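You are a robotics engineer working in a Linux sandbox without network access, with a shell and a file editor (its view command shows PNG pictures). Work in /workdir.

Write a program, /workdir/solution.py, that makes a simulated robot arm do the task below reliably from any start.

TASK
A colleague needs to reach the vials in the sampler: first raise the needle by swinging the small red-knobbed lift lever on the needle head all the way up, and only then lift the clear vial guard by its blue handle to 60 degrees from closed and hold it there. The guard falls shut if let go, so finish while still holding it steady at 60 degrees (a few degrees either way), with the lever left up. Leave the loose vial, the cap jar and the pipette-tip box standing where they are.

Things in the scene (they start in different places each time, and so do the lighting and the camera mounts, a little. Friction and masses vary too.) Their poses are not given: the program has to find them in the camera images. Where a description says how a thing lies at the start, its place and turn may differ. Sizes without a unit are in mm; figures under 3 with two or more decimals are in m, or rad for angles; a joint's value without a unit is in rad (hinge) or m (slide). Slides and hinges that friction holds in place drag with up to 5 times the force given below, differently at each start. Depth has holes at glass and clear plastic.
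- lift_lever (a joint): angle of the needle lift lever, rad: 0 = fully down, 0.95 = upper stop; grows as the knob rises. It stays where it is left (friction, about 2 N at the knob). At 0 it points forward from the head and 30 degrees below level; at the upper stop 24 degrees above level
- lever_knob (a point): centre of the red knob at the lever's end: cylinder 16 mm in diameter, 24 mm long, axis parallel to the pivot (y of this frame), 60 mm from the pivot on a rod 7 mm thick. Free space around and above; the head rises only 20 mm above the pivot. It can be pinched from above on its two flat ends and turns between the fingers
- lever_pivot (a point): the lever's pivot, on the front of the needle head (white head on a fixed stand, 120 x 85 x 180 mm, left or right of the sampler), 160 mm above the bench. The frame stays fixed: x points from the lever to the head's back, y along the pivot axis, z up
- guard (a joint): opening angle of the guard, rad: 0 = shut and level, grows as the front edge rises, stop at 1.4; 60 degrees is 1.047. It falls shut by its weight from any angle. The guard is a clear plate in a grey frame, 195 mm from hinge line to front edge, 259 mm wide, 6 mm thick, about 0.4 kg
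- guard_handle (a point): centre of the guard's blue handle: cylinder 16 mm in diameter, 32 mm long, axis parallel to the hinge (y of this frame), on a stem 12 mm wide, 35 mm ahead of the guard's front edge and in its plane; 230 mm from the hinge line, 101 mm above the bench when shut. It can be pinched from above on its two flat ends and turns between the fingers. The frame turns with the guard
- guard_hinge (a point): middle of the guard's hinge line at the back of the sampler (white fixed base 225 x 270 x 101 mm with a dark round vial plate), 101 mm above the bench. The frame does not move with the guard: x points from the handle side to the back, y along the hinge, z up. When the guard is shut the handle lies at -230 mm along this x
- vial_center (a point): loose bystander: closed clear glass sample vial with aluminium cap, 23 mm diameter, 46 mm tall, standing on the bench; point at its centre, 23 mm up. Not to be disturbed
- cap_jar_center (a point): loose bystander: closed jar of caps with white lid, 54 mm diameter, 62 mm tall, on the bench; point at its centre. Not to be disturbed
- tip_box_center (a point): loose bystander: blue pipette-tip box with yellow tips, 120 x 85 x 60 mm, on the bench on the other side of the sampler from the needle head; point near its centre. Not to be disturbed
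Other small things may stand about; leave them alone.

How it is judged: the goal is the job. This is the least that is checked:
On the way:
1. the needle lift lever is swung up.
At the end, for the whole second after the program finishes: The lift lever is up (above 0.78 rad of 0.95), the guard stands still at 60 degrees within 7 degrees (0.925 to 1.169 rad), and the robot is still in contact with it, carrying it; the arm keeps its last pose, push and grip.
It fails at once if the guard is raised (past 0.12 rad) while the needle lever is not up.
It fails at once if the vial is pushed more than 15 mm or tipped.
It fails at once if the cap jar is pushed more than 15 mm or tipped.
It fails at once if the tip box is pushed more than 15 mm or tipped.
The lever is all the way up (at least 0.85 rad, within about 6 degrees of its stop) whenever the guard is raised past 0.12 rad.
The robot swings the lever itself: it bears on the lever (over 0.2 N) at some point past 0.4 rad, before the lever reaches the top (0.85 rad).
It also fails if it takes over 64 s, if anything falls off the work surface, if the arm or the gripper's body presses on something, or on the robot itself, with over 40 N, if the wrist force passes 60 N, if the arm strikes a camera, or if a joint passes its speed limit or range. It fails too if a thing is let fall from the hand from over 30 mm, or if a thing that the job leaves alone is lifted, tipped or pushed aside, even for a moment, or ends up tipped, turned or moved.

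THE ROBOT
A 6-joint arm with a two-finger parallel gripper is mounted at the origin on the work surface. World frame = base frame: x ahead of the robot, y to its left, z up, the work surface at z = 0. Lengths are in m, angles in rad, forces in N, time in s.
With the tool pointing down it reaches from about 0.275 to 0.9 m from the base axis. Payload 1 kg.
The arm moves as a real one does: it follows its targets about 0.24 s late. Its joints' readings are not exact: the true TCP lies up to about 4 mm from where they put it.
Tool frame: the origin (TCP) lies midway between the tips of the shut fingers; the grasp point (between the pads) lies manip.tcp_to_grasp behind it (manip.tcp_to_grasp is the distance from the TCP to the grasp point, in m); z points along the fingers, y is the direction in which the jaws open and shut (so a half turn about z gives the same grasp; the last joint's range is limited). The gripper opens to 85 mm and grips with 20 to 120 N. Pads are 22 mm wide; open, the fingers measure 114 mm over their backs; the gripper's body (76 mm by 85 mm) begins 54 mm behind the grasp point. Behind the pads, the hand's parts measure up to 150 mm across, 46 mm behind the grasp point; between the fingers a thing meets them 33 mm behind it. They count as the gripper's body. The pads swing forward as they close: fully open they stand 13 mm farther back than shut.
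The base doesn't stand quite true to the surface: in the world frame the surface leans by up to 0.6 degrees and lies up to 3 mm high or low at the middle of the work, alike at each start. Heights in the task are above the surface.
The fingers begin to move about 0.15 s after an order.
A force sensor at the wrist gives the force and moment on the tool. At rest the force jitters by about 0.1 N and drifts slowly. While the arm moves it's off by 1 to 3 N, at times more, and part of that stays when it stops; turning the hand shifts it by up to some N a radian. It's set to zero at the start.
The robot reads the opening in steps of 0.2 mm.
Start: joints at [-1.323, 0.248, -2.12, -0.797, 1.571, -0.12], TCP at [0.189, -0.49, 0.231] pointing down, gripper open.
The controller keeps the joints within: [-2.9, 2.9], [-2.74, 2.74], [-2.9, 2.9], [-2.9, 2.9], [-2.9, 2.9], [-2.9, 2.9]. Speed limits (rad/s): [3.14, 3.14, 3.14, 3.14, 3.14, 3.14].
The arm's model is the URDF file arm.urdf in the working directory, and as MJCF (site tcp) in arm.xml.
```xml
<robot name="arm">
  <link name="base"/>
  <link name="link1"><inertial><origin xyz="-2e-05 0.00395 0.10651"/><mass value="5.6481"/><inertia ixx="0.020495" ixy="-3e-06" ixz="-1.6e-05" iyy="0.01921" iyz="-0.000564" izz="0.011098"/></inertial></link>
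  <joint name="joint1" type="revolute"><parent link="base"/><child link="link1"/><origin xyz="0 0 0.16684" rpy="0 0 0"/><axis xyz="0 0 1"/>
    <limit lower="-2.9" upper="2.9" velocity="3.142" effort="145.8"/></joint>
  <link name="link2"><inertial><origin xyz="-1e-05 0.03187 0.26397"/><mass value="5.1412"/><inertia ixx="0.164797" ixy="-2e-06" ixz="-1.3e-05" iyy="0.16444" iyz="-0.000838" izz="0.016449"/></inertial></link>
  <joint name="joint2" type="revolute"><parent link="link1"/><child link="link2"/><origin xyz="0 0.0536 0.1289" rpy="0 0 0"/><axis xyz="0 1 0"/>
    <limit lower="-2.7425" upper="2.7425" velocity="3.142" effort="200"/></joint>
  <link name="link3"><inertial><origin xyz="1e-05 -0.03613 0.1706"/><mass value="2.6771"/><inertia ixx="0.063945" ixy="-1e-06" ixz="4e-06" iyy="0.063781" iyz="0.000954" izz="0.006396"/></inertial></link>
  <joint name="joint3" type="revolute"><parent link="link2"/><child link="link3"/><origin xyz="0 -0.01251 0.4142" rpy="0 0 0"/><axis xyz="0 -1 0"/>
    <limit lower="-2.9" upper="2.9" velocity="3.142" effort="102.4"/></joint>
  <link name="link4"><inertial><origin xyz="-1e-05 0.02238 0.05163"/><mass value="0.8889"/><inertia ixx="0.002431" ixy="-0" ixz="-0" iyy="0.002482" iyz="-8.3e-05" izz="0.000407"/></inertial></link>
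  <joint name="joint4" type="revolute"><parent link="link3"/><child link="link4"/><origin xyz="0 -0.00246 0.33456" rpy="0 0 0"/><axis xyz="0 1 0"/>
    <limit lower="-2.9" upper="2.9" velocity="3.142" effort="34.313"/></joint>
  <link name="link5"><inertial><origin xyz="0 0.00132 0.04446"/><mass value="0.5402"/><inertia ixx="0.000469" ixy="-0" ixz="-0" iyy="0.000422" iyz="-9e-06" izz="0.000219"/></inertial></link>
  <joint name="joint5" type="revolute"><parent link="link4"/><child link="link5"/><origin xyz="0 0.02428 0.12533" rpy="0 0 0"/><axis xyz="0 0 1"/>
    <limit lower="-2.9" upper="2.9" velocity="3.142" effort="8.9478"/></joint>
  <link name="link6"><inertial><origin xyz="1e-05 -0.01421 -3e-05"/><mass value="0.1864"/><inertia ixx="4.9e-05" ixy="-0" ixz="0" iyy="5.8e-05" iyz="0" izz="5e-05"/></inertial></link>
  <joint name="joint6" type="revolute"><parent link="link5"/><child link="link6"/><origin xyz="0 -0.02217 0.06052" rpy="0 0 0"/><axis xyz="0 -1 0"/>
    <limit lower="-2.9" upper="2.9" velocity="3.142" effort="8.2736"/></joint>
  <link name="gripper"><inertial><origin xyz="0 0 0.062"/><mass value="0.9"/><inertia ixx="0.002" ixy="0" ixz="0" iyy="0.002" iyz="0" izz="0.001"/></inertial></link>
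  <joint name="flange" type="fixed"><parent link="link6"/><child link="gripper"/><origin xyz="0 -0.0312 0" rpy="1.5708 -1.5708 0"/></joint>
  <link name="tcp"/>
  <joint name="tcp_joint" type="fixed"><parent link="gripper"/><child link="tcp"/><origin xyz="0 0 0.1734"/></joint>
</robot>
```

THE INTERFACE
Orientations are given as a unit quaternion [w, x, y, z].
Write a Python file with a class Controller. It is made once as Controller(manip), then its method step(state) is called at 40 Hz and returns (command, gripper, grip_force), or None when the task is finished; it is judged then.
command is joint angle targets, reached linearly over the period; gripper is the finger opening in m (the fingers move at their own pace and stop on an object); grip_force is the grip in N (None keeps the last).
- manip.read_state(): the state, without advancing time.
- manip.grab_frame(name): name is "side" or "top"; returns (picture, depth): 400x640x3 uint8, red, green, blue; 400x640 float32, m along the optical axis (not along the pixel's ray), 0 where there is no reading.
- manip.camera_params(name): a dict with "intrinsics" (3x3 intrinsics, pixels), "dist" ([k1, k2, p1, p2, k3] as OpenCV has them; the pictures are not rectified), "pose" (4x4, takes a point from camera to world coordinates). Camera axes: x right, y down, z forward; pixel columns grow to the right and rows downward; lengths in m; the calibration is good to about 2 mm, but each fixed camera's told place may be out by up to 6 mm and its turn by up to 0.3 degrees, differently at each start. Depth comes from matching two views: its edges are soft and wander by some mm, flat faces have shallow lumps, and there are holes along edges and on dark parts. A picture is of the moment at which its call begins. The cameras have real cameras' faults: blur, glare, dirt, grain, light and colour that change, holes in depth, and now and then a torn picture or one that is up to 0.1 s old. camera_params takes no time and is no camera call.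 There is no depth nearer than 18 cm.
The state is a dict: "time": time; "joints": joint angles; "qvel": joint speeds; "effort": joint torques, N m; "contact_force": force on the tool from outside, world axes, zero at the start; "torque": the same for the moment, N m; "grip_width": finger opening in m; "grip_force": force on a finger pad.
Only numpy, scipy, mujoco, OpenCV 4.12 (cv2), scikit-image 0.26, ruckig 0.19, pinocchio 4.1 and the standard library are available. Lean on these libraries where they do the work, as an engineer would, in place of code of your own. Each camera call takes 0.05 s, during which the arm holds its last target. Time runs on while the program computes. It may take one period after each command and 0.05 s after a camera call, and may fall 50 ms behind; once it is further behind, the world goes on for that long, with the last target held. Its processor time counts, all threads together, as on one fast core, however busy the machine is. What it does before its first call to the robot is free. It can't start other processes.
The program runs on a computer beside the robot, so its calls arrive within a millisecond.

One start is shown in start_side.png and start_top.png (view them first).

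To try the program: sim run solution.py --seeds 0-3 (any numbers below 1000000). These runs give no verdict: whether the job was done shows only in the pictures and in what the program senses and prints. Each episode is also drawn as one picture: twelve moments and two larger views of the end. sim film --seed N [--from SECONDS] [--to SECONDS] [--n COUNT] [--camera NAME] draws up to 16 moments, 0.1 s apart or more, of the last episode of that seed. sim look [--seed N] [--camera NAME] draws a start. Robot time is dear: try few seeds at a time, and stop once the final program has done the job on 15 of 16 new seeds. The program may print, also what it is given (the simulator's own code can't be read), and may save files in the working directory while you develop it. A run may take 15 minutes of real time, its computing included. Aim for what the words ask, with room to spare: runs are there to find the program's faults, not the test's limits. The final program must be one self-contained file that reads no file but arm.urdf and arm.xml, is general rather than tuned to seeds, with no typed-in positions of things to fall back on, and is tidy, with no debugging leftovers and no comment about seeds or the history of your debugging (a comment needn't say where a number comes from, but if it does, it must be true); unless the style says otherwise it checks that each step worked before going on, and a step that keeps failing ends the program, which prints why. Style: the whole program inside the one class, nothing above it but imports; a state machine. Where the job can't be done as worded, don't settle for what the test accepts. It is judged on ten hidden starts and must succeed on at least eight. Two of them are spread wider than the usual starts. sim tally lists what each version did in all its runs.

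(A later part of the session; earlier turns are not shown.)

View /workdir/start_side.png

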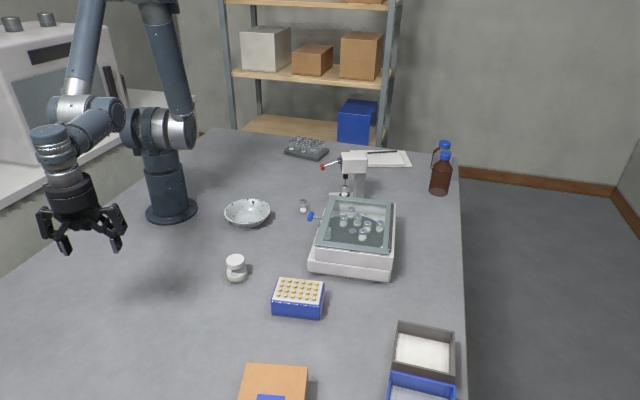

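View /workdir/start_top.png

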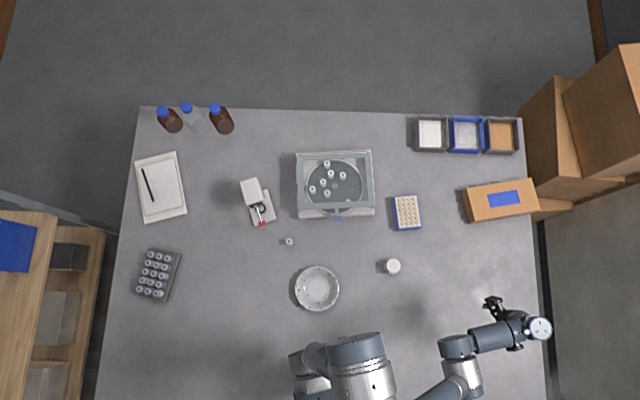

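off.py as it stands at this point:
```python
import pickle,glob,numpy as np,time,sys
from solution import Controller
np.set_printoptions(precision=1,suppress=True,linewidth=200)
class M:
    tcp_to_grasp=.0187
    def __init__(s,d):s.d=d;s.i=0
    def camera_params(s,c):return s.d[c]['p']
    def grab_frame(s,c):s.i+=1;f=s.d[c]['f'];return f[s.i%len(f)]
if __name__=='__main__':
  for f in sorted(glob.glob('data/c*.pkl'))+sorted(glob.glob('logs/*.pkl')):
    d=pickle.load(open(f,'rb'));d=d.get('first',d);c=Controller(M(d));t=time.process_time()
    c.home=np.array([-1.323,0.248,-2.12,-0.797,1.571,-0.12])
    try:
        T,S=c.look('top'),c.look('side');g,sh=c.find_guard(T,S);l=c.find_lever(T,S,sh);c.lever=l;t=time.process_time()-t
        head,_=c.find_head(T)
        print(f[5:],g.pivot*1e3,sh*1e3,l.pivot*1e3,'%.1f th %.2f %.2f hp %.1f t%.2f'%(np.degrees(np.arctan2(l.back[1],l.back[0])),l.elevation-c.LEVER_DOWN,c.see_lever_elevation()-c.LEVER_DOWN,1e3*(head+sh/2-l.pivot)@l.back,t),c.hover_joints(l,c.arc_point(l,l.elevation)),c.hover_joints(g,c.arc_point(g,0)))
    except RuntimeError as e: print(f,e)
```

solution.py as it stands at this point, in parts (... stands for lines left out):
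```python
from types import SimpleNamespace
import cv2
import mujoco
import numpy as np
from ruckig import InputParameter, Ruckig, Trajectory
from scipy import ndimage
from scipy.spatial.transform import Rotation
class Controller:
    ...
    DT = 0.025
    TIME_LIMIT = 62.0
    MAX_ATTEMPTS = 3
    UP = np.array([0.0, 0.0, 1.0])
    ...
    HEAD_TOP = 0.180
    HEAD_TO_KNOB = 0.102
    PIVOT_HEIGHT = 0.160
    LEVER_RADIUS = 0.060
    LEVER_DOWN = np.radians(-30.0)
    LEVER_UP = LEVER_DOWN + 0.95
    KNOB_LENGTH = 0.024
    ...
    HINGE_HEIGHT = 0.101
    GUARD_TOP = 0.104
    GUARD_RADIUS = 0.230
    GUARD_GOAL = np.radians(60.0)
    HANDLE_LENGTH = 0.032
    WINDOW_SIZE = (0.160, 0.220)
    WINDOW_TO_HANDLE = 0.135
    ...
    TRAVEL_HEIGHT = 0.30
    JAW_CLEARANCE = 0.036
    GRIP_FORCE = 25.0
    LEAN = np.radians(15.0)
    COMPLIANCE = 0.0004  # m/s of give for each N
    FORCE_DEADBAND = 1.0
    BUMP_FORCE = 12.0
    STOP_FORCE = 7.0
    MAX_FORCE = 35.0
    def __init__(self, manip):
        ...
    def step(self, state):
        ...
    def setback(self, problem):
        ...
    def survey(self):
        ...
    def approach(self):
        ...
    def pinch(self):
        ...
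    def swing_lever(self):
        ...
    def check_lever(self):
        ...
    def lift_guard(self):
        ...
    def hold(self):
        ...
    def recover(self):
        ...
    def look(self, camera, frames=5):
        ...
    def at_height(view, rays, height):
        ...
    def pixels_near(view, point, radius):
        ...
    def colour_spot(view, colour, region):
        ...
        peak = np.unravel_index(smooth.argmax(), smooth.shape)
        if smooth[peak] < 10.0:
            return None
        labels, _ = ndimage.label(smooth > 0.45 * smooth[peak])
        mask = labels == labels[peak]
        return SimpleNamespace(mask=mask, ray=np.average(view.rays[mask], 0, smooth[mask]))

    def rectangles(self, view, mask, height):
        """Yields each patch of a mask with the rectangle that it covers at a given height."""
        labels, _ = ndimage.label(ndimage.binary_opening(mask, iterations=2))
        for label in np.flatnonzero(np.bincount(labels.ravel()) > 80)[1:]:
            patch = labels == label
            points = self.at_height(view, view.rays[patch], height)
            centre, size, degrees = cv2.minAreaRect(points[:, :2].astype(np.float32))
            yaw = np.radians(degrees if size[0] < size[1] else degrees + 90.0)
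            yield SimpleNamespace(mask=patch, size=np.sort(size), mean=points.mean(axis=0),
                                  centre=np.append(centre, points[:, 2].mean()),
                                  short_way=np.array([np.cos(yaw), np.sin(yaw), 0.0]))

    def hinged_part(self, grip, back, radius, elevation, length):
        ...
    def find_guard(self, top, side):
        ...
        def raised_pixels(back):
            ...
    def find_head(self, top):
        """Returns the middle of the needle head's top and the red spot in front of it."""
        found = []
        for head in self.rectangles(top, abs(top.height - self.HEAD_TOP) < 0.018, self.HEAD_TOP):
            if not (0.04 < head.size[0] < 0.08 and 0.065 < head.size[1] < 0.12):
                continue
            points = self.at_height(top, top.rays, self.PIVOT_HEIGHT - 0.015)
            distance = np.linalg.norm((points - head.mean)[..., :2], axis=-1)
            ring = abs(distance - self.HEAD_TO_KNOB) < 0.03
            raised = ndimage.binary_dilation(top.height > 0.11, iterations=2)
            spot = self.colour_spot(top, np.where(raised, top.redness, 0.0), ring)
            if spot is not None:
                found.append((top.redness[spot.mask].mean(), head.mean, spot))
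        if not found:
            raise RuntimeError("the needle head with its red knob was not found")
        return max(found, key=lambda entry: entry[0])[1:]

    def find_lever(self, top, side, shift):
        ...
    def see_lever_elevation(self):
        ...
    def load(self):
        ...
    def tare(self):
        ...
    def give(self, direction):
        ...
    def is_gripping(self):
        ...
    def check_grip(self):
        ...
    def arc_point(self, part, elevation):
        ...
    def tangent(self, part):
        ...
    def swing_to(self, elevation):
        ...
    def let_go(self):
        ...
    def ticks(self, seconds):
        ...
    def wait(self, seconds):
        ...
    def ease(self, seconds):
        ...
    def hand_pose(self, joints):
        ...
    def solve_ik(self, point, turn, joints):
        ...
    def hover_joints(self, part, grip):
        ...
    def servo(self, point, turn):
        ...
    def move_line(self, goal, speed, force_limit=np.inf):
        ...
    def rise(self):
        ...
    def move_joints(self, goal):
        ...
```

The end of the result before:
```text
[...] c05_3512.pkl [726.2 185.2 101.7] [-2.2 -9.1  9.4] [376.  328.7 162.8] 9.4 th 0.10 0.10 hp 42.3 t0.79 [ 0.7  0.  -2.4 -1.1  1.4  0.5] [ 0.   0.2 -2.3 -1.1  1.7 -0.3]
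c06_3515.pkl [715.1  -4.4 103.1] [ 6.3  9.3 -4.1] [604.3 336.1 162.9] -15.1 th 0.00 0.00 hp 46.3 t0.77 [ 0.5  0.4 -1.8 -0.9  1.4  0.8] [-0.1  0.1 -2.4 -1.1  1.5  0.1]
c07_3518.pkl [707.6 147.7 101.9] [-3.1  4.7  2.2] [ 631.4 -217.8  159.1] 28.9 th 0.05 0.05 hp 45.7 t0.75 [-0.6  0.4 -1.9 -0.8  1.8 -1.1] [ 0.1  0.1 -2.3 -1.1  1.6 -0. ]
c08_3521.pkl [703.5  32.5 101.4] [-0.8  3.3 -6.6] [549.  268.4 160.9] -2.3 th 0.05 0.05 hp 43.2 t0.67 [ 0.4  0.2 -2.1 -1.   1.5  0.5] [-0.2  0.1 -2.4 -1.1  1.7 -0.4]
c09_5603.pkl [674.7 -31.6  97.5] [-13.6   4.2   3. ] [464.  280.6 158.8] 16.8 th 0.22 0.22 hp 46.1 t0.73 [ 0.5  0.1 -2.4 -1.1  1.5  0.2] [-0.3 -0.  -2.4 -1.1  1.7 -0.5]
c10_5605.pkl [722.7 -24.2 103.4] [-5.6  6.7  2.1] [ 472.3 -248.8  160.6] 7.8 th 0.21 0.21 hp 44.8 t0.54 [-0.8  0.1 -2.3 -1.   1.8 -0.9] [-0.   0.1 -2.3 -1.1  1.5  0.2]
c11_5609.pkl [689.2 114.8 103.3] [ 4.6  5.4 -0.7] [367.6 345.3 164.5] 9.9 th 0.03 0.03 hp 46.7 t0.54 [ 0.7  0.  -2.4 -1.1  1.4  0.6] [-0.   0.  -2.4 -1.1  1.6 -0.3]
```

```bash
cd /workdir; python3 - <<'E'
s=open('solution.py').read()
s=s.replace('''    def rectangles(self, view, mask, height):
        """Yields each patch of a mask with the rectangle that it covers at a given height."""
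''','''    def rectangles(self, view, mask, heights):
        """Yields each patch of a mask with the level rectangle that its points cover."""
        heights = np.broadcast_to(heights, mask.shape)
''')
s=s.replace("view.rays[patch], height)","view.rays[patch], heights[patch])")
s=s.replace(", mean=points.mean(axis=0),",",")
s=s.replace("< 0.018, self.HEAD_TOP)","< 0.018, top.height)").replace("head.mean","head.centre")
open('solution.py','w').write(s)
E
python3 off.py | cut -c1-120; cat solution.py tail.py > dev.py; time sim run dev.py --seeds 0-1
```

```text
c00_939.pkl [656.2  21.9 102.9] [-4.8 -2.8  1.8] [ 488.8 -245.4  160. ] 13.7 th 0.02 0.02 hp 45.7 t0.82 [-0.7  0.1 -2.2 
c01_1476.pkl [690.5   0.   98.6] [-2.7 -4.3  4.9] [ 537.1 -298.7  155.6] -5.9 th 0.22 0.22 hp 46.5 t0.68 [-0.7  0.2 -2.1
c02_1475.pkl [644.3  77.6  98.5] [-0.2 10.5 -8.7] [ 633.6 -246.   156.9] 12.0 th 0.23 0.23 hp 43.8 t0.78 [-0.6  0.4 -1.9
c03_1471.pkl [698.8 -17.3 102.7] [  0.2  11.8 -11.9] [ 527.8 -287.6  160.3] -11.8 th 0.09 0.09 hp 44.7 t0.83 [-0.7  0.2 
c04_1470.pkl [685.   -2.1  95.8] [ 5.4 -3.5  0.1] [ 497.  -383.5  153. ] -2.4 th 0.03 0.03 hp 49.8 t0.74 [-0.9  0.3 -2. 
c05_3512.pkl [726.2 185.2 101.7] [-2.2 -9.1  9.4] [375.7 330.4 162.8] 11.2 th 0.10 0.10 hp 43.0 t0.63 [ 0.7  0.  -2.4 -1
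c06_3515.pkl [715.1  -4.4 103.1] [ 6.3  9.3 -4.1] [605.  338.9 162.9] -11.8 th 0.00 0.00 hp 48.6 t0.78 [ 0.5  0.4 -1.8 -
c07_3518.pkl [707.6 147.7 101.9] [-3.1  4.7  2.2] [ 632.9 -220.6  159.1] 25.6 th 0.05 0.05 hp 46.9 t0.79 [-0.6  0.4 -1.9
c08_3521.pkl [703.5  32.5 101.4] [-0.8  3.3 -6.6] [549.  269.9 160.9] -0.7 th 0.05 0.05 hp 44.1 t0.74 [ 0.4  0.2 -2.1 -1
c09_5603.pkl [674.7 -31.6  97.5] [-13.6   4.2   3. ] [463.5 282.1 158.8] 18.4 th 0.22 0.22 hp 46.8 t0.62 [ 0.5  0.1 -2.4
c10_5605.pkl [722.7 -24.2 103.4] [-5.6  6.7  2.1] [ 472.6 -250.8  160.6] 5.7 th 0.21 0.21 hp 46.4 t0.64 [-0.8  0.1 -2.3 
c11_5609.pkl [689.2 114.8 103.3] [ 4.6  5.4 -0.7] [367.2 347.4 164.5] 12.3 th 0.03 0.03 hp 46.5 t0.55 [ 0.7  0.  -2.4 -1
seed 0: ran (42.73 s, 0.15 s of it while the program computed)
  peaks (forces smoothed over 0.04 s; joint_speed as a share of its limit): {'wrist_N': 18.68, 'joint_speed': 0.36}
  printed:
    0.0 survey w0.0855 [0. 0. 0.] ([488.8, -245.5, 159.9], 13.6, -0.504)
    1.1 approach w0.0855 [-0.  -0.1 -0. ] ([488.8, -245.5, 159.9], 13.6, -0.504)
    7.7 pinch w0.0600 [0. 0. 0.] ([488.8, -245.5, 159.9], 13.6, -0.504)
    11.7 swing_lever w0.0235 [-1.9 -1.8  1.7] ([489.4, -247.7, 159.9], 13.6, -0.498)
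    21.5 check_lever w0.0600 [-0.8  0.3  0.2] ([491.4, -247.4, 159.7], 13.6, 0.472)
    seen lever 0.950  cmd 0.995
    21.9 approach w0.0600 [0.1 0.2 0.4] ([655.9, 21.8, 102.9], -6.1, 0.0)
    28.3 pinch w0.0679 [0. 0. 0.] ([655.9, 21.8, 102.9], -6.1, 0.0)
    32.3 lift_guard w0.0315 [-8.  -1.5  6.1] ([655.6, 19.2, 102.9], -6.1, 0.0)
    39.3 hold w0.0315 [-4.8  1.7  3.3] ([657.1, 18.3, 102.6], -6.1, 1.047)
    The lever is up and the guard is held at 60 degrees.
    41.1 done w0.0315 [  5.9   1.7 -12. ] ([655.9, 18.4, 104.6], -6.1, 1.047)
    /workdir/logs/1799217114_7275.pkl
seed 1: ran (42.28 s, 0.17 s of it while the program computed)
  peaks (forces smoothed over 0.04 s; joint_speed as a share of its limit): {'wrist_N': 18.71, 'joint_speed': 0.27}
  printed:
    0.0 survey w0.0855 [0. 0. 0.] ([496.5, -385.4, 152.9], -4.8, -0.504)
    1.1 approach w0.0855 [-0. -0.  0.] ([496.5, -385.4, 152.9], -4.8, -0.504)
    7.6 pinch w0.0600 [0. 0. 0.] ([496.5, -385.4, 152.9], -4.8, -0.504)
    11.6 swing_lever w0.0237 [-2.3 -4.1  2.4] ([496.0, -392.4, 152.9], -4.8, -0.498)
    21.3 check_lever w0.0600 [-0.  -0.  -0.5] ([498.9, -393.2, 153.2], -4.8, 0.461)
    seen lever 0.940  cmd 0.985
    21.7 approach w0.0600 [0.2 0.  0.3] ([685.8, -5.0, 95.8], 9.8, 0.0)
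    27.9 pinch w0.0679 [0. 0. 0.] ([685.8, -5.0, 95.8], 9.8, 0.0)
    31.9 lift_guard w0.0317 [-9.3 -4.5 12.4] ([686.9, -11.5, 95.8], 9.8, 0.0)
    38.9 hold w0.0315 [-4.6 -1.5  3.8] ([686.9, -15.0, 95.8], 9.8, 1.047)
    The lever is up and the guard is held at 60 degrees.
    40.7 done w0.0315 [ 4.9 -3.6 -9.7] ([685.7, -15.2, 97.8], 9.8, 1.047)
    /workdir/logs/1799217118_7276.pkl
seed 0 drawn, picture: /workdir/pics/film_14_0.png
seed 1 drawn, picture: /workdir/pics/film_14_1.png
2 run

real	1m40.040s
user	0m0.054s
sys	0m0.034s
```

View /workdir/pics/film_14_0.png

```bash
cd /workdir; cat > pl.py <<'E'
import pickle,sys,numpy as np
np.set_printoptions(precision=1,suppress=True,linewidth=200)
d=pickle.load(open(sys.argv[1],'rb'));n=int(sys.argv[2]) if len(sys.argv)>2 else 10
for r in d['log'][::n]:
    if r['state'] in('pinch','swing_lever','lift_guard','hold','recover'):
        b=r['back'];U=np.array([0,0,1.]);a=np.cross(U,b);e=r['el'];R=np.array([np.sin(e)*U-np.cos(e)*b,a,np.cos(e)*U+np.sin(e)*b])
        print('%.2f %s el%.3f op%.1f w%.1f gf%.0f'%(r['t'],r['state'][:5],e,r['op']*1e3,r['w']*1e3,r['gf']),'F(r,y,t)',R@r['f'],'err',R@(r['cmd']-r['act'])*1e3,'piv',r['piv']*1e3, 'tq',np.array([b,a,U])@r['tq']*10)
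E
python3 pl.py logs/1799217118_7276.pkl 8; python3 -c "import matplotlib"
```

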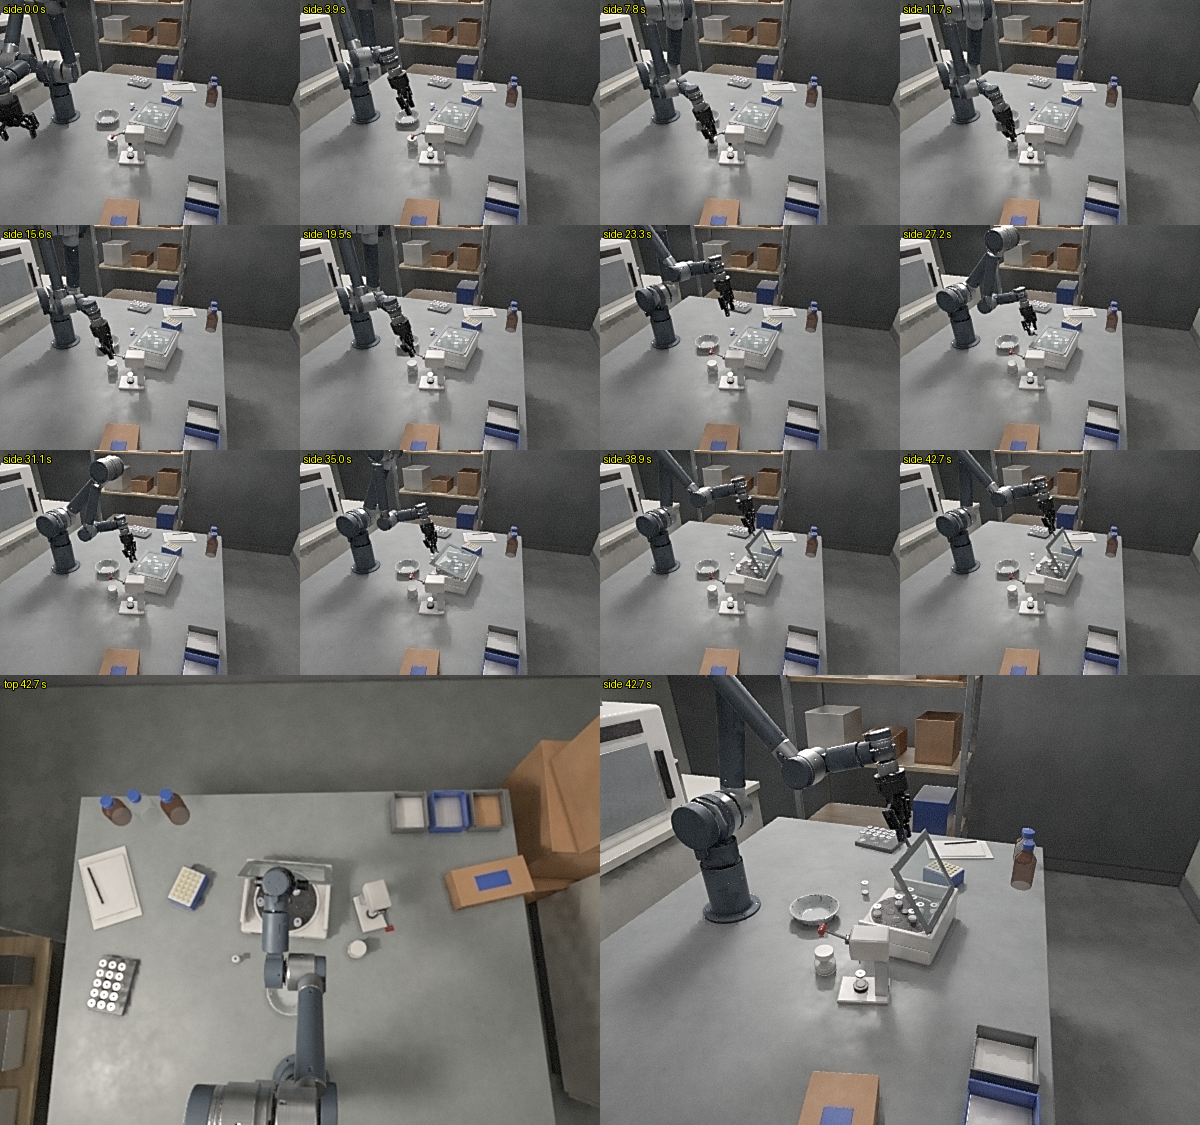

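```text
7.69 pinch el-0.504 op57.7 w60.0 gf0 F(r,y,t) [-0.  -0.1 -0.1] err [ 0.1 -0.  -0. ] piv [ 496.5 -385.4  152.9] tq [-0.1  2.   0.2]
7.89 pinch el-0.504 op54.7 w57.5 gf0 F(r,y,t) [-0.1 -0.  -0.1] err [ 0. -0.  0.] piv [ 496.5 -385.4  152.9] tq [0.  2.  0.2]
8.09 pinch el-0.504 op51.7 w54.5 gf0 F(r,y,t) [-0.2 -0.   0. ] err [ 0.  -0.1  0. ] piv [ 496.5 -385.4  152.9] tq [0.  1.9 0.3]
8.29 pinch el-0.504 op48.7 w51.5 gf0 F(r,y,t) [-0.1  0.1  0. ] err [ 0.  -0.1  0. ] piv [ 496.5 -385.4  152.9] tq [0.1 1.9 0.2]
8.49 pinch el-0.504 op45.7 w48.6 gf0 F(r,y,t) [-0.2  0.1 -0.1] err [ 0. -0.  0.] piv [ 496.5 -385.4  152.9] tq [0.  1.9 0.1]
8.69 pinch el-0.504 op42.7 w45.4 gf0 F(r,y,t) [-0.1 -0.  -0. ] err [ 0.  -0.1  0. ] piv [ 496.5 -385.4  152.9] tq [-0.   2.   0.3]
8.89 pinch el-0.504 op39.7 w42.4 gf0 F(r,y,t) [-0.2 -0.1 -0.1] err [ 0. -0.  0.] piv [ 496.5 -385.4  152.9] tq [0.1 1.9 0.2]
9.09 pinch el-0.504 op36.7 w39.4 gf0 F(r,y,t) [-0.1  0.  -0. ] err [ 0. -0.  0.] piv [ 496.5 -385.4  152.9] tq [0.  2.  0.3]
9.29 pinch el-0.504 op33.7 w36.5 gf2 F(r,y,t) [-0.9 -3.1 -1.9] err [ 0.1  0.9 -0.3] piv [ 496.5 -385.4  152.9] tq [-5.7  0.3 -1.1]
9.49 pinch el-0.504 op30.7 w33.5 gf4 F(r,y,t) [-1.2 -7.1 -2.5] err [ 0.2  1.9 -1. ] piv [ 496.5 -385.4  152.9] tq [-11.9  -0.8  -3. ]
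9.69 pinch el-0.504 op27.7 w30.6 gf6 F(r,y,t) [ -2.7 -11.1  -2.7] err [ 0.2  2.6 -1.6] piv [ 496.5 -385.4  152.9] tq [-18.4  -2.3  -4.9]
9.89 pinch el-0.504 op24.7 w27.6 gf7 F(r,y,t) [ -2.2 -14.3  -2.7] err [ 0.3  3.1 -2.1] piv [ 496.5 -385.4  152.9] tq [-23.2  -2.   -6.4]
10.09 pinch el-0.504 op21.7 w24.6 gf7 F(r,y,t) [ -2.  -14.7  -2.9] err [ 0.4  3.5 -2.5] piv [ 496.5 -385.4  152.9] tq [-24.5  -1.3  -6.7]
10.29 pinch el-0.504 op18.7 w23.7 gf25 F(r,y,t) [ -1.3 -12.1  -0.5] err [ 0.4  2.9 -2.5] piv [ 496.5 -385.4  152.9] tq [-19.3   1.5  -5.4]
10.49 pinch el-0.504 op15.7 w23.7 gf25 F(r,y,t) [-0.5 -9.6 -0. ] err [ 0.4  2.2 -2.3] piv [ 496.5 -385.4  152.9] tq [-15.7   2.1  -4.3]
10.69 pinch el-0.504 op12.7 w23.7 gf25 F(r,y,t) [-0.3 -7.8  0.6] err [ 0.4  1.7 -2. ] piv [ 496.5 -385.4  152.9] tq [-12.9   2.3  -3.7]
10.89 pinch el-0.504 op0.0 w23.7 gf25 F(r,y,t) [-0.1 -6.1  1.1] err [ 0.4  1.2 -1.8] piv [ 496.5 -385.4  152.9] tq [-11.    2.5  -3.1]
11.09 pinch el-0.504 op0.0 w23.7 gf25 F(r,y,t) [ 0.  -5.3  1.6] err [ 0.4  0.9 -1.6] piv [ 496.5 -385.4  152.9] tq [-9.5  2.7 -2.6]
11.29 pinch el-0.504 op0.0 w23.7 gf24 F(r,y,t) [ 0.2 -4.5  2. ] err [ 0.4  0.6 -1.4] piv [ 496.5 -385.4  152.9] tq [-9.   3.2 -2.4]
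11.49 pinch el-0.504 op0.0 w23.7 gf24 F(r,y,t) [ 0.5 -4.3  2.7] err [ 0.3  0.3 -0.9] piv [ 496.5 -385.4  152.9] tq [-9.9  3.2 -2.8]
11.69 swing el-0.471 op0.0 w23.7 gf24 F(r,y,t) [ 0.4 -4.   3.2] err [0.3 0.  1.4] piv [ 495.9 -392.5  152.9] tq [-10.4   2.4  -2.6]
11.89 swing el-0.427 op0.0 w23.7 gf24 F(r,y,t) [-2.7 -4.6  1.1] err [ 0.4 -0.3  4.1] piv [ 495.9 -392.8  152.9] tq [-12.9  -3.6  -3.4]
12.09 swing el-0.383 op0.0 w23.7 gf25 F(r,y,t) [-3.9 -4.9 -4.4] err [ 0.3 -0.6  5.3] piv [ 496.1 -393.1  153. ] tq [-13.2  -3.9  -3.5]
12.29 swing el-0.339 op0.0 w23.7 gf25 F(r,y,t) [-4.7 -5.4 -6.4] err [ 0.2 -0.9  6.1] piv [ 496.3 -393.4  153.1] tq [-12.1  -3.7  -3. ]
12.49 swing el-0.295 op0.0 w23.7 gf25 F(r,y,t) [-4.3 -5.5 -6.2] err [ 0.  -1.3  6.4] piv [ 496.5 -393.8  153.2] tq [-11.2  -3.3  -2.8]
12.69 swing el-0.251 op0.0 w23.7 gf25 F(r,y,t) [-4.2 -5.  -6.1] err [-0.2 -1.6  6.7] piv [ 496.8 -394.2  153.3] tq [-10.   -2.4  -2.5]
12.89 swing el-0.207 op0.0 w23.7 gf25 F(r,y,t) [-4.5 -4.6 -6.8] err [-0.3 -1.9  7.1] piv [ 497.  -394.5  153.3] tq [-9.  -1.4 -2.3]
13.09 swing el-0.163 op0.0 w23.7 gf25 F(r,y,t) [-3.8 -3.5 -6.8] err [-0.5 -2.2  7.4] piv [ 497.3 -394.8  153.4] tq [-8.3 -0.4 -1.9]
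13.29 swing el-0.119 op0.0 w23.7 gf25 F(r,y,t) [-3.8 -3.3 -6.7] err [-0.7 -2.4  7.8] piv [ 497.5 -395.1  153.4] tq [-7.6  0.7 -1.7]
13.49 swing el-0.075 op0.0 w23.7 gf25 F(r,y,t) [-3.1 -3.8 -6.7] err [-0.8 -2.5  8.1] piv [ 497.7 -395.3  153.4] tq [-7.5  1.4 -1.6]
13.69 swing el-0.031 op0.0 w23.7 gf25 F(r,y,t) [-3.8 -3.9 -7. ] err [-0.9 -2.7  8.5] piv [ 497.8 -395.5  153.4] tq [-7.5  1.7 -1.7]
13.89 swing el0.013 op0.0 w23.7 gf25 F(r,y,t) [-4.2 -4.4 -6.8] err [-1.  -3.   8.8] piv [ 498.1 -395.8  153.4] tq [-8.1  1.5 -1.9]
14.09 swing el0.057 op0.0 w23.7 gf25 F(r,y,t) [-5.  -4.8 -6.2] err [-1.3 -3.3  9.1] piv [ 498.3 -396.1  153.4] tq [-9.6  0.4 -2.3]
14.29 swing el0.101 op0.0 w23.7 gf25 F(r,y,t) [-4.8 -4.5 -6.1] err [-1.5 -3.6  9.5] piv [ 498.6 -396.4  153.4] tq [-9.7  1.2 -2.3]
14.49 swing el0.138 op0.0 w23.5 gf25 F(r,y,t) [-3.8 -3.6 -6.6] err [-1.7 -3.8  9.9] piv [ 498.9 -396.7  153.4] tq [-8.2  3.3 -1.8]
14.69 swing el0.170 op0.0 w23.5 gf25 F(r,y,t) [ 1.2  0.4 -6.9] err [-1.8 -3.8  8.9] piv [ 499.  -396.8  153.4] tq [ 0.3 12.5  0.9]
14.89 swing el0.197 op0.0 w23.5 gf25 F(r,y,t) [ 5.   4.3 -7. ] err [-1.6 -3.5  7.6] piv [ 498.8 -396.7  153.4] tq [ 7.1 19.3  3. ]
15.09 swing el0.220 op0.0 w23.5 gf25 F(r,y,t) [ 4.6  4.3 -6.8] err [-1.3 -3.2  7.1] piv [ 498.5 -396.4  153.5] tq [ 7.2 18.4  3. ]
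15.29 swing el0.240 op0.0 w23.5 gf25 F(r,y,t) [ 3.5  4.5 -7.3] err [-1.1 -2.9  6.5] piv [ 498.2 -396.1  153.5] tq [ 6.9 16.6  2.8]
15.49 swing el0.256 op0.0 w23.5 gf25 F(r,y,t) [ 2.1  4.  -6.8] err [-0.9 -2.7  5.9] piv [ 498.1 -395.8  153.6] tq [ 6.5 14.7  2.6]
15.69 swing el0.270 op0.0 w23.5 gf25 F(r,y,t) [ 1.3  4.3 -7.3] err [-0.9 -2.4  5.3] piv [ 498.1 -395.6  153.6] tq [ 6.6 13.5  2.8]
15.89 swing el0.283 op0.0 w23.5 gf25 F(r,y,t) [ 1.1  4.6 -7. ] err [-0.9 -2.1  4.8] piv [ 498.1 -395.3  153.6] tq [ 7.6 13.2  3.1]
16.09 swing el0.295 op0.0 w23.5 gf25 F(r,y,t) [ 0.7  4.3 -6.9] err [-0.8 -1.8  4.6] piv [ 498.1 -395.   153.6] tq [ 7.5 11.9  3.1]
16.29 swing el0.307 op0.0 w23.5 gf25 F(r,y,t) [ 0.4  5.2 -6.6] err [-0.8 -1.5  4.2] piv [ 498.1 -394.7  153.6] tq [ 8.1 12.4  3.4]
16.49 swing el0.319 op0.0 w23.5 gf25 F(r,y,t) [ 0.9  4.5 -7.1] err [-0.8 -1.2  4.1] piv [ 498.2 -394.4  153.6] tq [ 7.8 13.   3.4]
16.69 swing el0.331 op0.0 w23.5 gf25 F(r,y,t) [ 0.9  4.1 -6.9] err [-0.8 -0.9  3.7] piv [ 498.1 -394.1  153.6] tq [ 7.1 14.   2.9]
16.89 swing el0.343 op0.0 w23.5 gf25 F(r,y,t) [ 0.8  3.9 -6.7] err [-0.7 -0.7  3.4] piv [ 498.1 -393.8  153.6] tq [ 6.6 13.7  2.8]
17.09 swing el0.355 op0.0 w23.5 gf25 F(r,y,t) [ 0.9  3.5 -7.2] err [-0.7 -0.4  3.1] piv [ 498.1 -393.6  153.6] tq [ 6.3 14.2  2.6]
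17.29 swing el0.367 op0.0 w23.5 gf25 F(r,y,t) [ 1.1  3.5 -7. ] err [-0.7 -0.2  2.9] piv [ 498.1 -393.4  153.6] tq [ 6.8 14.8  2.7]
17.49 swing el0.379 op0.0 w23.5 gf25 F(r,y,t) [ 1.7  3.4 -6.6] err [-0.6 -0.1  2.5] piv [ 498.1 -393.2  153.6] tq [ 6.7 15.1  2.6]
17.69 swing el0.391 op0.0 w23.5 gf25 F(r,y,t) [ 2.1  3.8 -6.7] err [-0.6  0.1  2.2] piv [ 498.1 -393.   153.7] tq [ 6.7 15.9  2.6]
17.89 swing el0.403 op0.0 w23.5 gf25 F(r,y,t) [ 0.9  2.7 -6.9] err [-0.5  0.3  2. ] piv [ 498.  -392.8  153.7] tq [ 4.7 14.7  1.9]
18.09 swing el0.415 op0.0 w23.5 gf25 F(r,y,t) [ 1.9  2.5 -6.3] err [-0.4  0.4  1.5] piv [ 498.  -392.7  153.7] tq [ 5.5 15.8  2.3]
18.29 swing el0.427 op0.0 w23.5 gf25 F(r,y,t) [ 1.9  2.3 -6.7] err [-0.4  0.5  1.3] piv [ 498.  -392.5  153.7] tq [ 4.8 16.   2. ]
18.49 swing el0.439 op0.0 w23.5 gf25 F(r,y,t) [-0.3  0.2 -8.8] err [-0.4  0.5  1.8] piv [ 498.  -392.5  153.7] tq [ 1.  14.9  0.5]
18.69 swing el0.451 op0.0 w23.5 gf25 F(r,y,t) [ -4.   -2.  -11.5] err [-0.5  0.5  2.4] piv [ 498.  -392.5  153.7] tq [-2.9 13.8 -0.9]
18.89 swing el0.461 op0.0 w23.5 gf25 F(r,y,t) [ -6.6  -4.  -14.7] err [-0.8  0.2  2.9] piv [ 498.3 -392.7  153.5] tq [-6.8 14.1 -2.1]
19.09 swing el0.461 op0.0 w23.5 gf25 F(r,y,t) [ -6.   -4.6 -17.5] err [-1.3 -0.   2.8] piv [ 498.7 -393.   153.3] tq [-7.9 18.1 -2.3]
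19.29 swing el0.461 op60.0 w23.5 gf26 F(r,y,t) [ -3.1  -3.1 -17.3] err [-1.5 -0.2  2.8] piv [ 498.9 -393.2  153.2] tq [-5.3 21.8 -1.3]
19.49 swing el0.461 op60.0 w29.4 gf0 F(r,y,t) [-1.1 -0.6 -0.7] err [ 1.3 -0.4 -5.2] piv [ 498.9 -393.2  153.2] tq [-0.4  1.7 -0. ]
19.69 swing el0.461 op60.0 w58.8 gf0 F(r,y,t) [ 0.6 -0.8  1.9] err [  1.2   2.2 -10.2] piv [ 498.9 -393.2  153.2] tq [-0.2  1.2  0.2]
19.89 swing el0.461 op60.0 w60.0 gf0 F(r,y,t) [-0.1  0.4  0.1] err [ 0.6  0.6 -4.9] piv [ 498.9 -393.2  153.2] tq [0.1 2.1 0.1]
20.09 swing el0.461 op60.0 w60.0 gf0 F(r,y,t) [-0.2  0.2 -0.3] err [ 0.6 -0.4 -1.8] piv [ 498.9 -393.2  153.2] tq [0.  2.2 0.2]
20.29 swing el0.461 op60.0 w60.0 gf0 F(r,y,t) [-0.3  0.2 -0.1] err [ 2.2 -0.7  2.5] piv [ 498.9 -393.2  153.2] tq [0.  2.  0.2]
20.49 swing el0.461 op60.0 w60.0 gf0 F(r,y,t) [-1.   0.2 -1.3] err [ 9.3 -1.5 20.9] piv [ 498.9 -393.2  153.2] tq [0.  2.2 0.3]
20.69 swing el0.461 op60.0 w60.0 gf0 F(r,y,t) [ 0.  -0.2  0.3] err [15.2 -1.  32.5] piv [ 498.9 -393.2  153.2] tq [-0.   2.   0.2]
20.89 swing el0.461 op60.0 w60.0 gf0 F(r,y,t) [ 0.6 -2.8 -0.8] err [17.8 -0.7 37. ] piv [ 498.9 -393.2  153.2] tq [0.1 2.1 0.3]
21.09 swing el0.461 op60.0 w60.0 gf0 F(r,y,t) [-0.2 -0.7 -0.3] err [15.1 -0.5 31.2] piv [ 498.9 -393.2  153.2] tq [0.1 2.  0.2]
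21.29 swing el0.461 op60.0 w60.0 gf0 F(r,y,t) [-0.9  0.6  0.1] err [ 7.7 -0.6 16.3] piv [ 498.9 -393.2  153.2] tq [0.  1.9 0.2]
27.93 pinch el0.000 op66.9 w67.9 gf0 F(r,y,t) [-0.1 -0.1  0.2] err [ 0.   0.  -0.1] piv [685.8  -5.   95.8] tq [0.1 1.9 0.3]
28.12 pinch el0.000 op63.9 w66.6 gf0 F(r,y,t) [-0.1 -0.1  0. ] err [ 0.  0. -0.] piv [685.8  -5.   95.8] tq [0.  1.8 0.2]
28.32 pinch el0.000 op60.9 w63.6 gf0 F(r,y,t) [-0.2 -0.1  0.1] err [-0. -0. -0.] piv [685.8  -5.   95.8] tq [0.  2.  0.2]
28.52 pinch el0.000 op57.9 w60.6 gf0 F(r,y,t) [-0.2 -0.   0.1] err [-0.  0.  0.] piv [685.8  -5.   95.8] tq [0.  1.9 0.2]
28.73 pinch el0.000 op54.9 w57.7 gf0 F(r,y,t) [ 0.  -0.1 -0. ] err [-0. -0.  0.] piv [685.8  -5.   95.8] tq [0.1 1.9 0.2]
28.93 pinch el0.000 op51.9 w54.5 gf0 F(r,y,t) [-0.1 -0.1  0.1] err [-0. -0.  0.] piv [685.8  -5.   95.8] tq [0.1 1.9 0.2]
29.12 pinch el0.000 op48.9 w51.5 gf0 F(r,y,t) [-0.2  0.   0. ] err [-0. -0.  0.] piv [685.8  -5.   95.8] tq [-0.   2.   0.3]
29.32 pinch el0.000 op45.9 w48.6 gf0 F(r,y,t) [ 0.4 -0.8  0.2] err [-0.   0.1 -0. ] piv [685.8  -5.   95.8] tq [-0.6  2.3  0. ]
29.52 pinch el0.000 op42.9 w45.6 gf2 F(r,y,t) [ 1.  -4.2  0.8] err [-0.1  1.4 -0.4] piv [685.8  -5.   95.8] tq [-7.1  3.2 -2.1]
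29.73 pinch el0.000 op39.9 w42.6 gf4 F(r,y,t) [ 1.9 -7.5  2.1] err [-0.1  2.5 -0.7] piv [685.8  -5.   95.8] tq [-13.5   4.4  -4.2]
29.93 pinch el0.000 op36.9 w39.7 gf5 F(r,y,t) [  3.  -10.8   3.5] err [-0.2  3.3 -1. ] piv [685.8  -5.   95.8] tq [-18.6   5.5  -5.7]
30.12 pinch el0.000 op33.9 w36.7 gf6 F(r,y,t) [  4.2 -12.3   5.1] err [-0.3  3.9 -1.2] piv [685.8  -5.   95.8] tq [-22.1   6.7  -7. ]
30.32 pinch el0.000 op30.9 w33.7 gf7 F(r,y,t) [  5.2 -13.3   6.6] err [-0.3  4.5 -1.5] piv [685.8  -5.   95.8] tq [-23.9   8.   -7.6]
30.52 pinch el0.000 op27.9 w31.7 gf25 F(r,y,t) [  6.7 -12.1   8.8] err [-0.3  4.4 -1.7] piv [685.8  -5.   95.8] tq [-22.1   9.5  -7.7]
30.73 pinch el0.000 op24.9 w31.7 gf24 F(r,y,t) [ 7.3 -9.1  9.4] err [-0.3  3.6 -1.7] piv [685.8  -5.   95.8] tq [-17.9  10.3  -6.9]
30.93 pinch el0.000 op21.9 w31.7 gf24 F(r,y,t) [ 7.8 -7.1  9.8] err [-0.3  3.1 -1.7] piv [685.8  -5.   95.8] tq [-15.2  11.   -6.4]
31.12 pinch el0.000 op0.0 w31.7 gf24 F(r,y,t) [ 8.3 -5.6 10.1] err [-0.3  2.7 -1.7] piv [685.8  -5.   95.8] tq [-13.2  11.8  -6.1]
31.32 pinch el0.000 op0.0 w31.7 gf24 F(r,y,t) [ 9.  -4.3 10.7] err [-0.3  2.4 -1.7] piv [685.8  -5.   95.8] tq [-11.9  12.2  -5.8]
31.52 pinch el0.000 op0.0 w31.7 gf24 F(r,y,t) [ 9.3 -3.4 11.5] err [-0.3  2.2 -1.7] piv [685.8  -5.   95.8] tq [-10.9  12.4  -5.7]
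31.73 pinch el0.000 op0.0 w31.7 gf24 F(r,y,t) [10.4 -3.3 12.7] err [-0.3  2.  -1.6] piv [685.8  -5.   95.8] tq [-9.4 13.6 -5.1]
31.93 lift_ el0.000 op0.0 w31.7 gf24 F(r,y,t) [ 9.9 -2.8 12.3] err [-0.   1.8 -1.6] piv [686.7 -11.5  95.8] tq [-9.2 13.1 -5.1]
32.12 lift_ el0.004 op0.0 w31.7 gf24 F(r,y,t) [ 9.8 -2.2 12.4] err [ 0.7  1.7 -0.7] piv [686.  -11.8  95.8] tq [-8.5 12.8 -5. ]
32.33 lift_ el0.012 op0.0 w31.7 gf24 F(r,y,t) [ 6.9 -2.2  7.1] err [1.3 1.6 1.1] piv [685.4 -12.   95.8] tq [-8.7  9.9 -5. ]
32.52 lift_ el0.024 op0.0 w31.7 gf25 F(r,y,t) [ 0.7 -3.9 -1.6] err [1.5 1.5 3.6] piv [685.2 -12.1  95.8] tq [-12.6   4.2  -6. ]
32.73 lift_ el0.040 op0.0 w31.7 gf25 F(r,y,t) [-2.6 -5.9 -2.2] err [1.4 1.1 4. ] piv [685.3 -12.4  95.8] tq [-14.4  -0.6  -5.9]
32.92 lift_ el0.060 op0.0 w31.7 gf25 F(r,y,t) [-3.3 -5.5 -2.4] err [1.3 0.8 5.1] piv [685.5 -12.8  95.8] tq [-12.8  -0.2  -5. ]
33.12 lift_ el0.083 op0.0 w31.7 gf25 F(r,y,t) [-2.4 -5.4 -2.8] err [1.2 0.4 6.4] piv [685.6 -13.1  95.8] tq [-11.2   0.8  -4.5]
33.33 lift_ el0.111 op0.0 w31.7 gf25 F(r,y,t) [-2.8 -5.9 -2.1] err [1.  0.1 7.7] piv [685.9 -13.4  95.8] tq [-9.9  1.5 -3.9]
33.52 lift_ el0.141 op0.0 w31.7 gf25 F(r,y,t) [-3.1 -4.9 -3.2] err [ 0.8 -0.2  8.8] piv [686.1 -13.7  95.8] tq [-9.4  0.2 -3.7]
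33.73 lift_ el0.175 op0.0 w31.7 gf25 F(r,y,t) [-7.3 -6.  -2.9] err [ 0.5 -0.6  9.5] piv [686.5 -14.   95.7] tq [-10.1  -5.1  -4.1]
33.92 lift_ el0.211 op0.0 w31.5 gf25 F(r,y,t) [-6.9 -5.2 -2.7] err [-0.1 -0.9 10.7] piv [687.1 -14.3  95.6] tq [-8.4 -5.2 -3.6]
34.12 lift_ el0.250 op0.0 w31.5 gf25 F(r,y,t) [-7.1 -3.6 -3.1] err [-0.6 -1.1 12.1] piv [687.6 -14.5  95.5] tq [-5.4 -3.8 -2.7]
34.33 lift_ el0.291 op0.0 w31.5 gf25 F(r,y,t) [-5.1 -2.5 -2.7] err [-0.9 -1.2 13.6] piv [688.  -14.6  95.4] tq [-3.  -0.9 -1.9]
34.52 lift_ el0.334 op0.0 w31.5 gf25 F(r,y,t) [-1.2 -0.6 -2.8] err [-1.1 -1.2 14.8] piv [688.2 -14.6  95.3] tq [ 0.1  7.4 -1.1]
34.73 lift_ el0.379 op0.0 w31.5 gf26 F(r,y,t) [ 6.4  0.1 -3.7] err [-0.9 -1.1 15.5] piv [688.1 -14.6  95.4] tq [ 4.1 18.1 -0.3]
34.92 lift_ el0.424 op0.0 w31.5 gf26 F(r,y,t) [ 5.8 -0.1 -3.7] err [-0.5 -1.  15.8] piv [687.7 -14.7  95.5] tq [ 2.9 17.6 -0.6]
35.12 lift_ el0.471 op0.0 w31.5 gf26 F(r,y,t) [ 4.1 -0.1 -2.9] err [-0.1 -1.  15.7] piv [687.4 -14.8  95.7] tq [ 2.3 14.9 -0.7]
35.33 lift_ el0.518 op0.0 w31.5 gf26 F(r,y,t) [ 4.2  0.3 -3.3] err [ 0.1 -0.9 15.4] piv [687.2 -14.8  95.8] tq [ 3.1 15.8 -0.6]
35.52 lift_ el0.565 op0.0 w31.5 gf26 F(r,y,t) [ 3.2 -0.2 -2.2] err [ 0.3 -0.8 15.1] piv [687.  -14.8  95.9] tq [ 2.5 13.5 -0.9]
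35.73 lift_ el0.611 op0.0 w31.5 gf26 F(r,y,t) [ 3.7 -0.2 -3.3] err [ 0.5 -0.7 14.7] piv [686.8 -14.9  96.1] tq [ 2.5 13.3 -0.8]
35.92 lift_ el0.657 op0.0 w31.5 gf26 F(r,y,t) [ 4.8  1.5 -2.7] err [ 0.7 -0.6 14.1] piv [686.6 -14.9  96.2] tq [ 3.5 13.6 -0.4]
36.12 lift_ el0.702 op0.0 w31.5 gf26 F(r,y,t) [ 3.   0.4 -3. ] err [ 0.8 -0.5 13.4] piv [686.5 -14.9  96.3] tq [ 3.7 12.2 -0.3]
36.33 lift_ el0.745 op0.0 w31.5 gf26 F(r,y,t) [ 0.4  0.5 -3. ] err [ 0.8 -0.4 12.9] piv [686.4 -14.9  96.4] tq [ 3.8 10.4 -0.3]
36.52 lift_ el0.787 op0.0 w31.5 gf26 F(r,y,t) [-0.8  1.2 -2.7] err [ 0.8 -0.3 12.4] piv [686.4 -14.9  96.4] tq [ 3.5  8.7 -0.3]
36.73 lift_ el0.827 op0.0 w31.5 gf26 F(r,y,t) [-1.6  1.  -2.3] err [ 0.7 -0.2 11.9] piv [686.4 -14.9  96.4] tq [ 3.5  7.7 -0.2]
36.92 lift_ el0.864 op0.0 w31.5 gf25 F(r,y,t) [-2.3  0.6 -2.7] err [ 0.5 -0.1 11.3] piv [686.5 -14.9  96.3] tq [ 3.2  7.2 -0.3]
37.12 lift_ el0.898 op0.0 w31.5 gf25 F(r,y,t) [-2.4  0.  -3. ] err [ 0.4  0.  10.4] piv [686.5 -14.9  96.2] tq [ 3.2  7.5 -0.3]
37.33 lift_ el0.929 op0.0 w31.5 gf26 F(r,y,t) [-0.8  1.  -2.4] err [0.2 0.1 9.5] piv [686.5 -14.9  96.2] tq [ 3.2  8.4 -0.2]
37.52 lift_ el0.957 op0.0 w31.5 gf26 F(r,y,t) [-1.6  0.2 -2.1] err [0.2 0.2 8.5] piv [686.5 -14.9  96.2] tq [ 2.8  8.5 -0.4]
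37.73 lift_ el0.982 op0.0 w31.5 gf25 F(r,y,t) [-5.3 -0.5 -2.2] err [-0.1  0.2  7.8] piv [686.6 -14.9  96.1] tq [ 0.4  5.7 -0.8]
37.92 lift_ el1.003 op0.0 w31.5 gf26 F(r,y,t) [-9.4 -2.3 -2.2] err [-0.7  0.2  7.2] piv [686.9 -14.9  95.6] tq [-2.1  3.1 -1.6]
38.12 lift_ el1.020 op0.0 w31.5 gf26 F(r,y,t) [-4.5 -1.5 -2.7] err [-1.4  0.2  4.8] piv [687.2 -14.9  95.1] tq [-0.6  6.5 -1.4]
38.33 lift_ el1.033 op0.0 w31.5 gf27 F(r,y,t) [ 1.1 -1.4 -2.2] err [-1.6  0.2  2.7] piv [687.3 -14.9  95. ] tq [ 0.7  9.7 -1.1]
38.52 lift_ el1.042 op0.0 w31.5 gf27 F(r,y,t) [ 5.8 -0.4 -2.1] err [-1.4  0.3  1.1] piv [687.2 -14.9  95.1] tq [ 2.1 12.1 -0.8]
38.73 lift_ el1.046 op0.0 w31.5 gf28 F(r,y,t) [ 7.  -0.3 -2.5] err [-1.   0.3 -0. ] piv [687.  -15.   95.5] tq [ 2.1 12.5 -0.8]
38.92 hold el1.047 op0.0 w31.5 gf27 F(r,y,t) [ 5.4 -0.5 -2.5] err [-0.6  0.3 -0.8] piv [686.8 -15.   95.9] tq [ 1.5 12.1 -0.8]
39.12 hold el1.047 op0.0 w31.5 gf28 F(r,y,t) [ 6.4 -0.5 -2.2] err [-0.2  0.3 -0.9] piv [686.6 -15.   96.2] tq [ 1.4 12.4 -0.9]
39.33 hold el1.047 op0.0 w31.5 gf28 F(r,y,t) [ 6.8 -0.3 -2.3] err [ 0.2  0.3 -0.9] piv [686.4 -15.1  96.6] tq [ 1.3 12.3 -0.8]
39.52 hold el1.047 op0.0 w31.5 gf28 F(r,y,t) [ 7.2 -0.3 -2.1] err [ 0.7  0.3 -0.9] piv [686.2 -15.1  97. ] tq [ 1.2 12.2 -0.7]
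39.73 hold el1.047 op0.0 w31.5 gf28 F(r,y,t) [ 8.  -0.2 -2. ] err [ 1.2  0.3 -0.8] piv [685.9 -15.2  97.5] tq [ 1.2 12.4 -0.8]
39.92 hold el1.047 op0.0 w31.5 gf28 F(r,y,t) [ 6.3 -1.1 -1.9] err [ 1.6  0.3 -0.4] piv [685.7 -15.2  97.8] tq [ 0.1 11.  -1.1]
40.12 hold el1.047 op0.0 w31.5 gf27 F(r,y,t) [ 0.9 -2.  -1.8] err [1.6 0.3 0.4] piv [685.7 -15.2  97.8] tq [-2.7  7.4 -1.6]
40.33 hold el1.047 op0.0 w31.5 gf26 F(r,y,t) [-6.1 -3.3 -1.3] err [1.5 0.3 1.1] piv [685.7 -15.2  97.8] tq [-5.2  3.1 -2. ]
40.52 hold el1.047 op0.0 w31.5 gf26 F(r,y,t) [-10.6  -4.3  -1.2] err [1.5 0.2 1.4] piv [685.7 -15.2  97.8] tq [-7.1  0.5 -2.5]
Traceback (most recent call last):
  File "<string>", line 1, in <module>
    import matplotlib
ModuleNotFoundError: No module named 'matplotlib'
```

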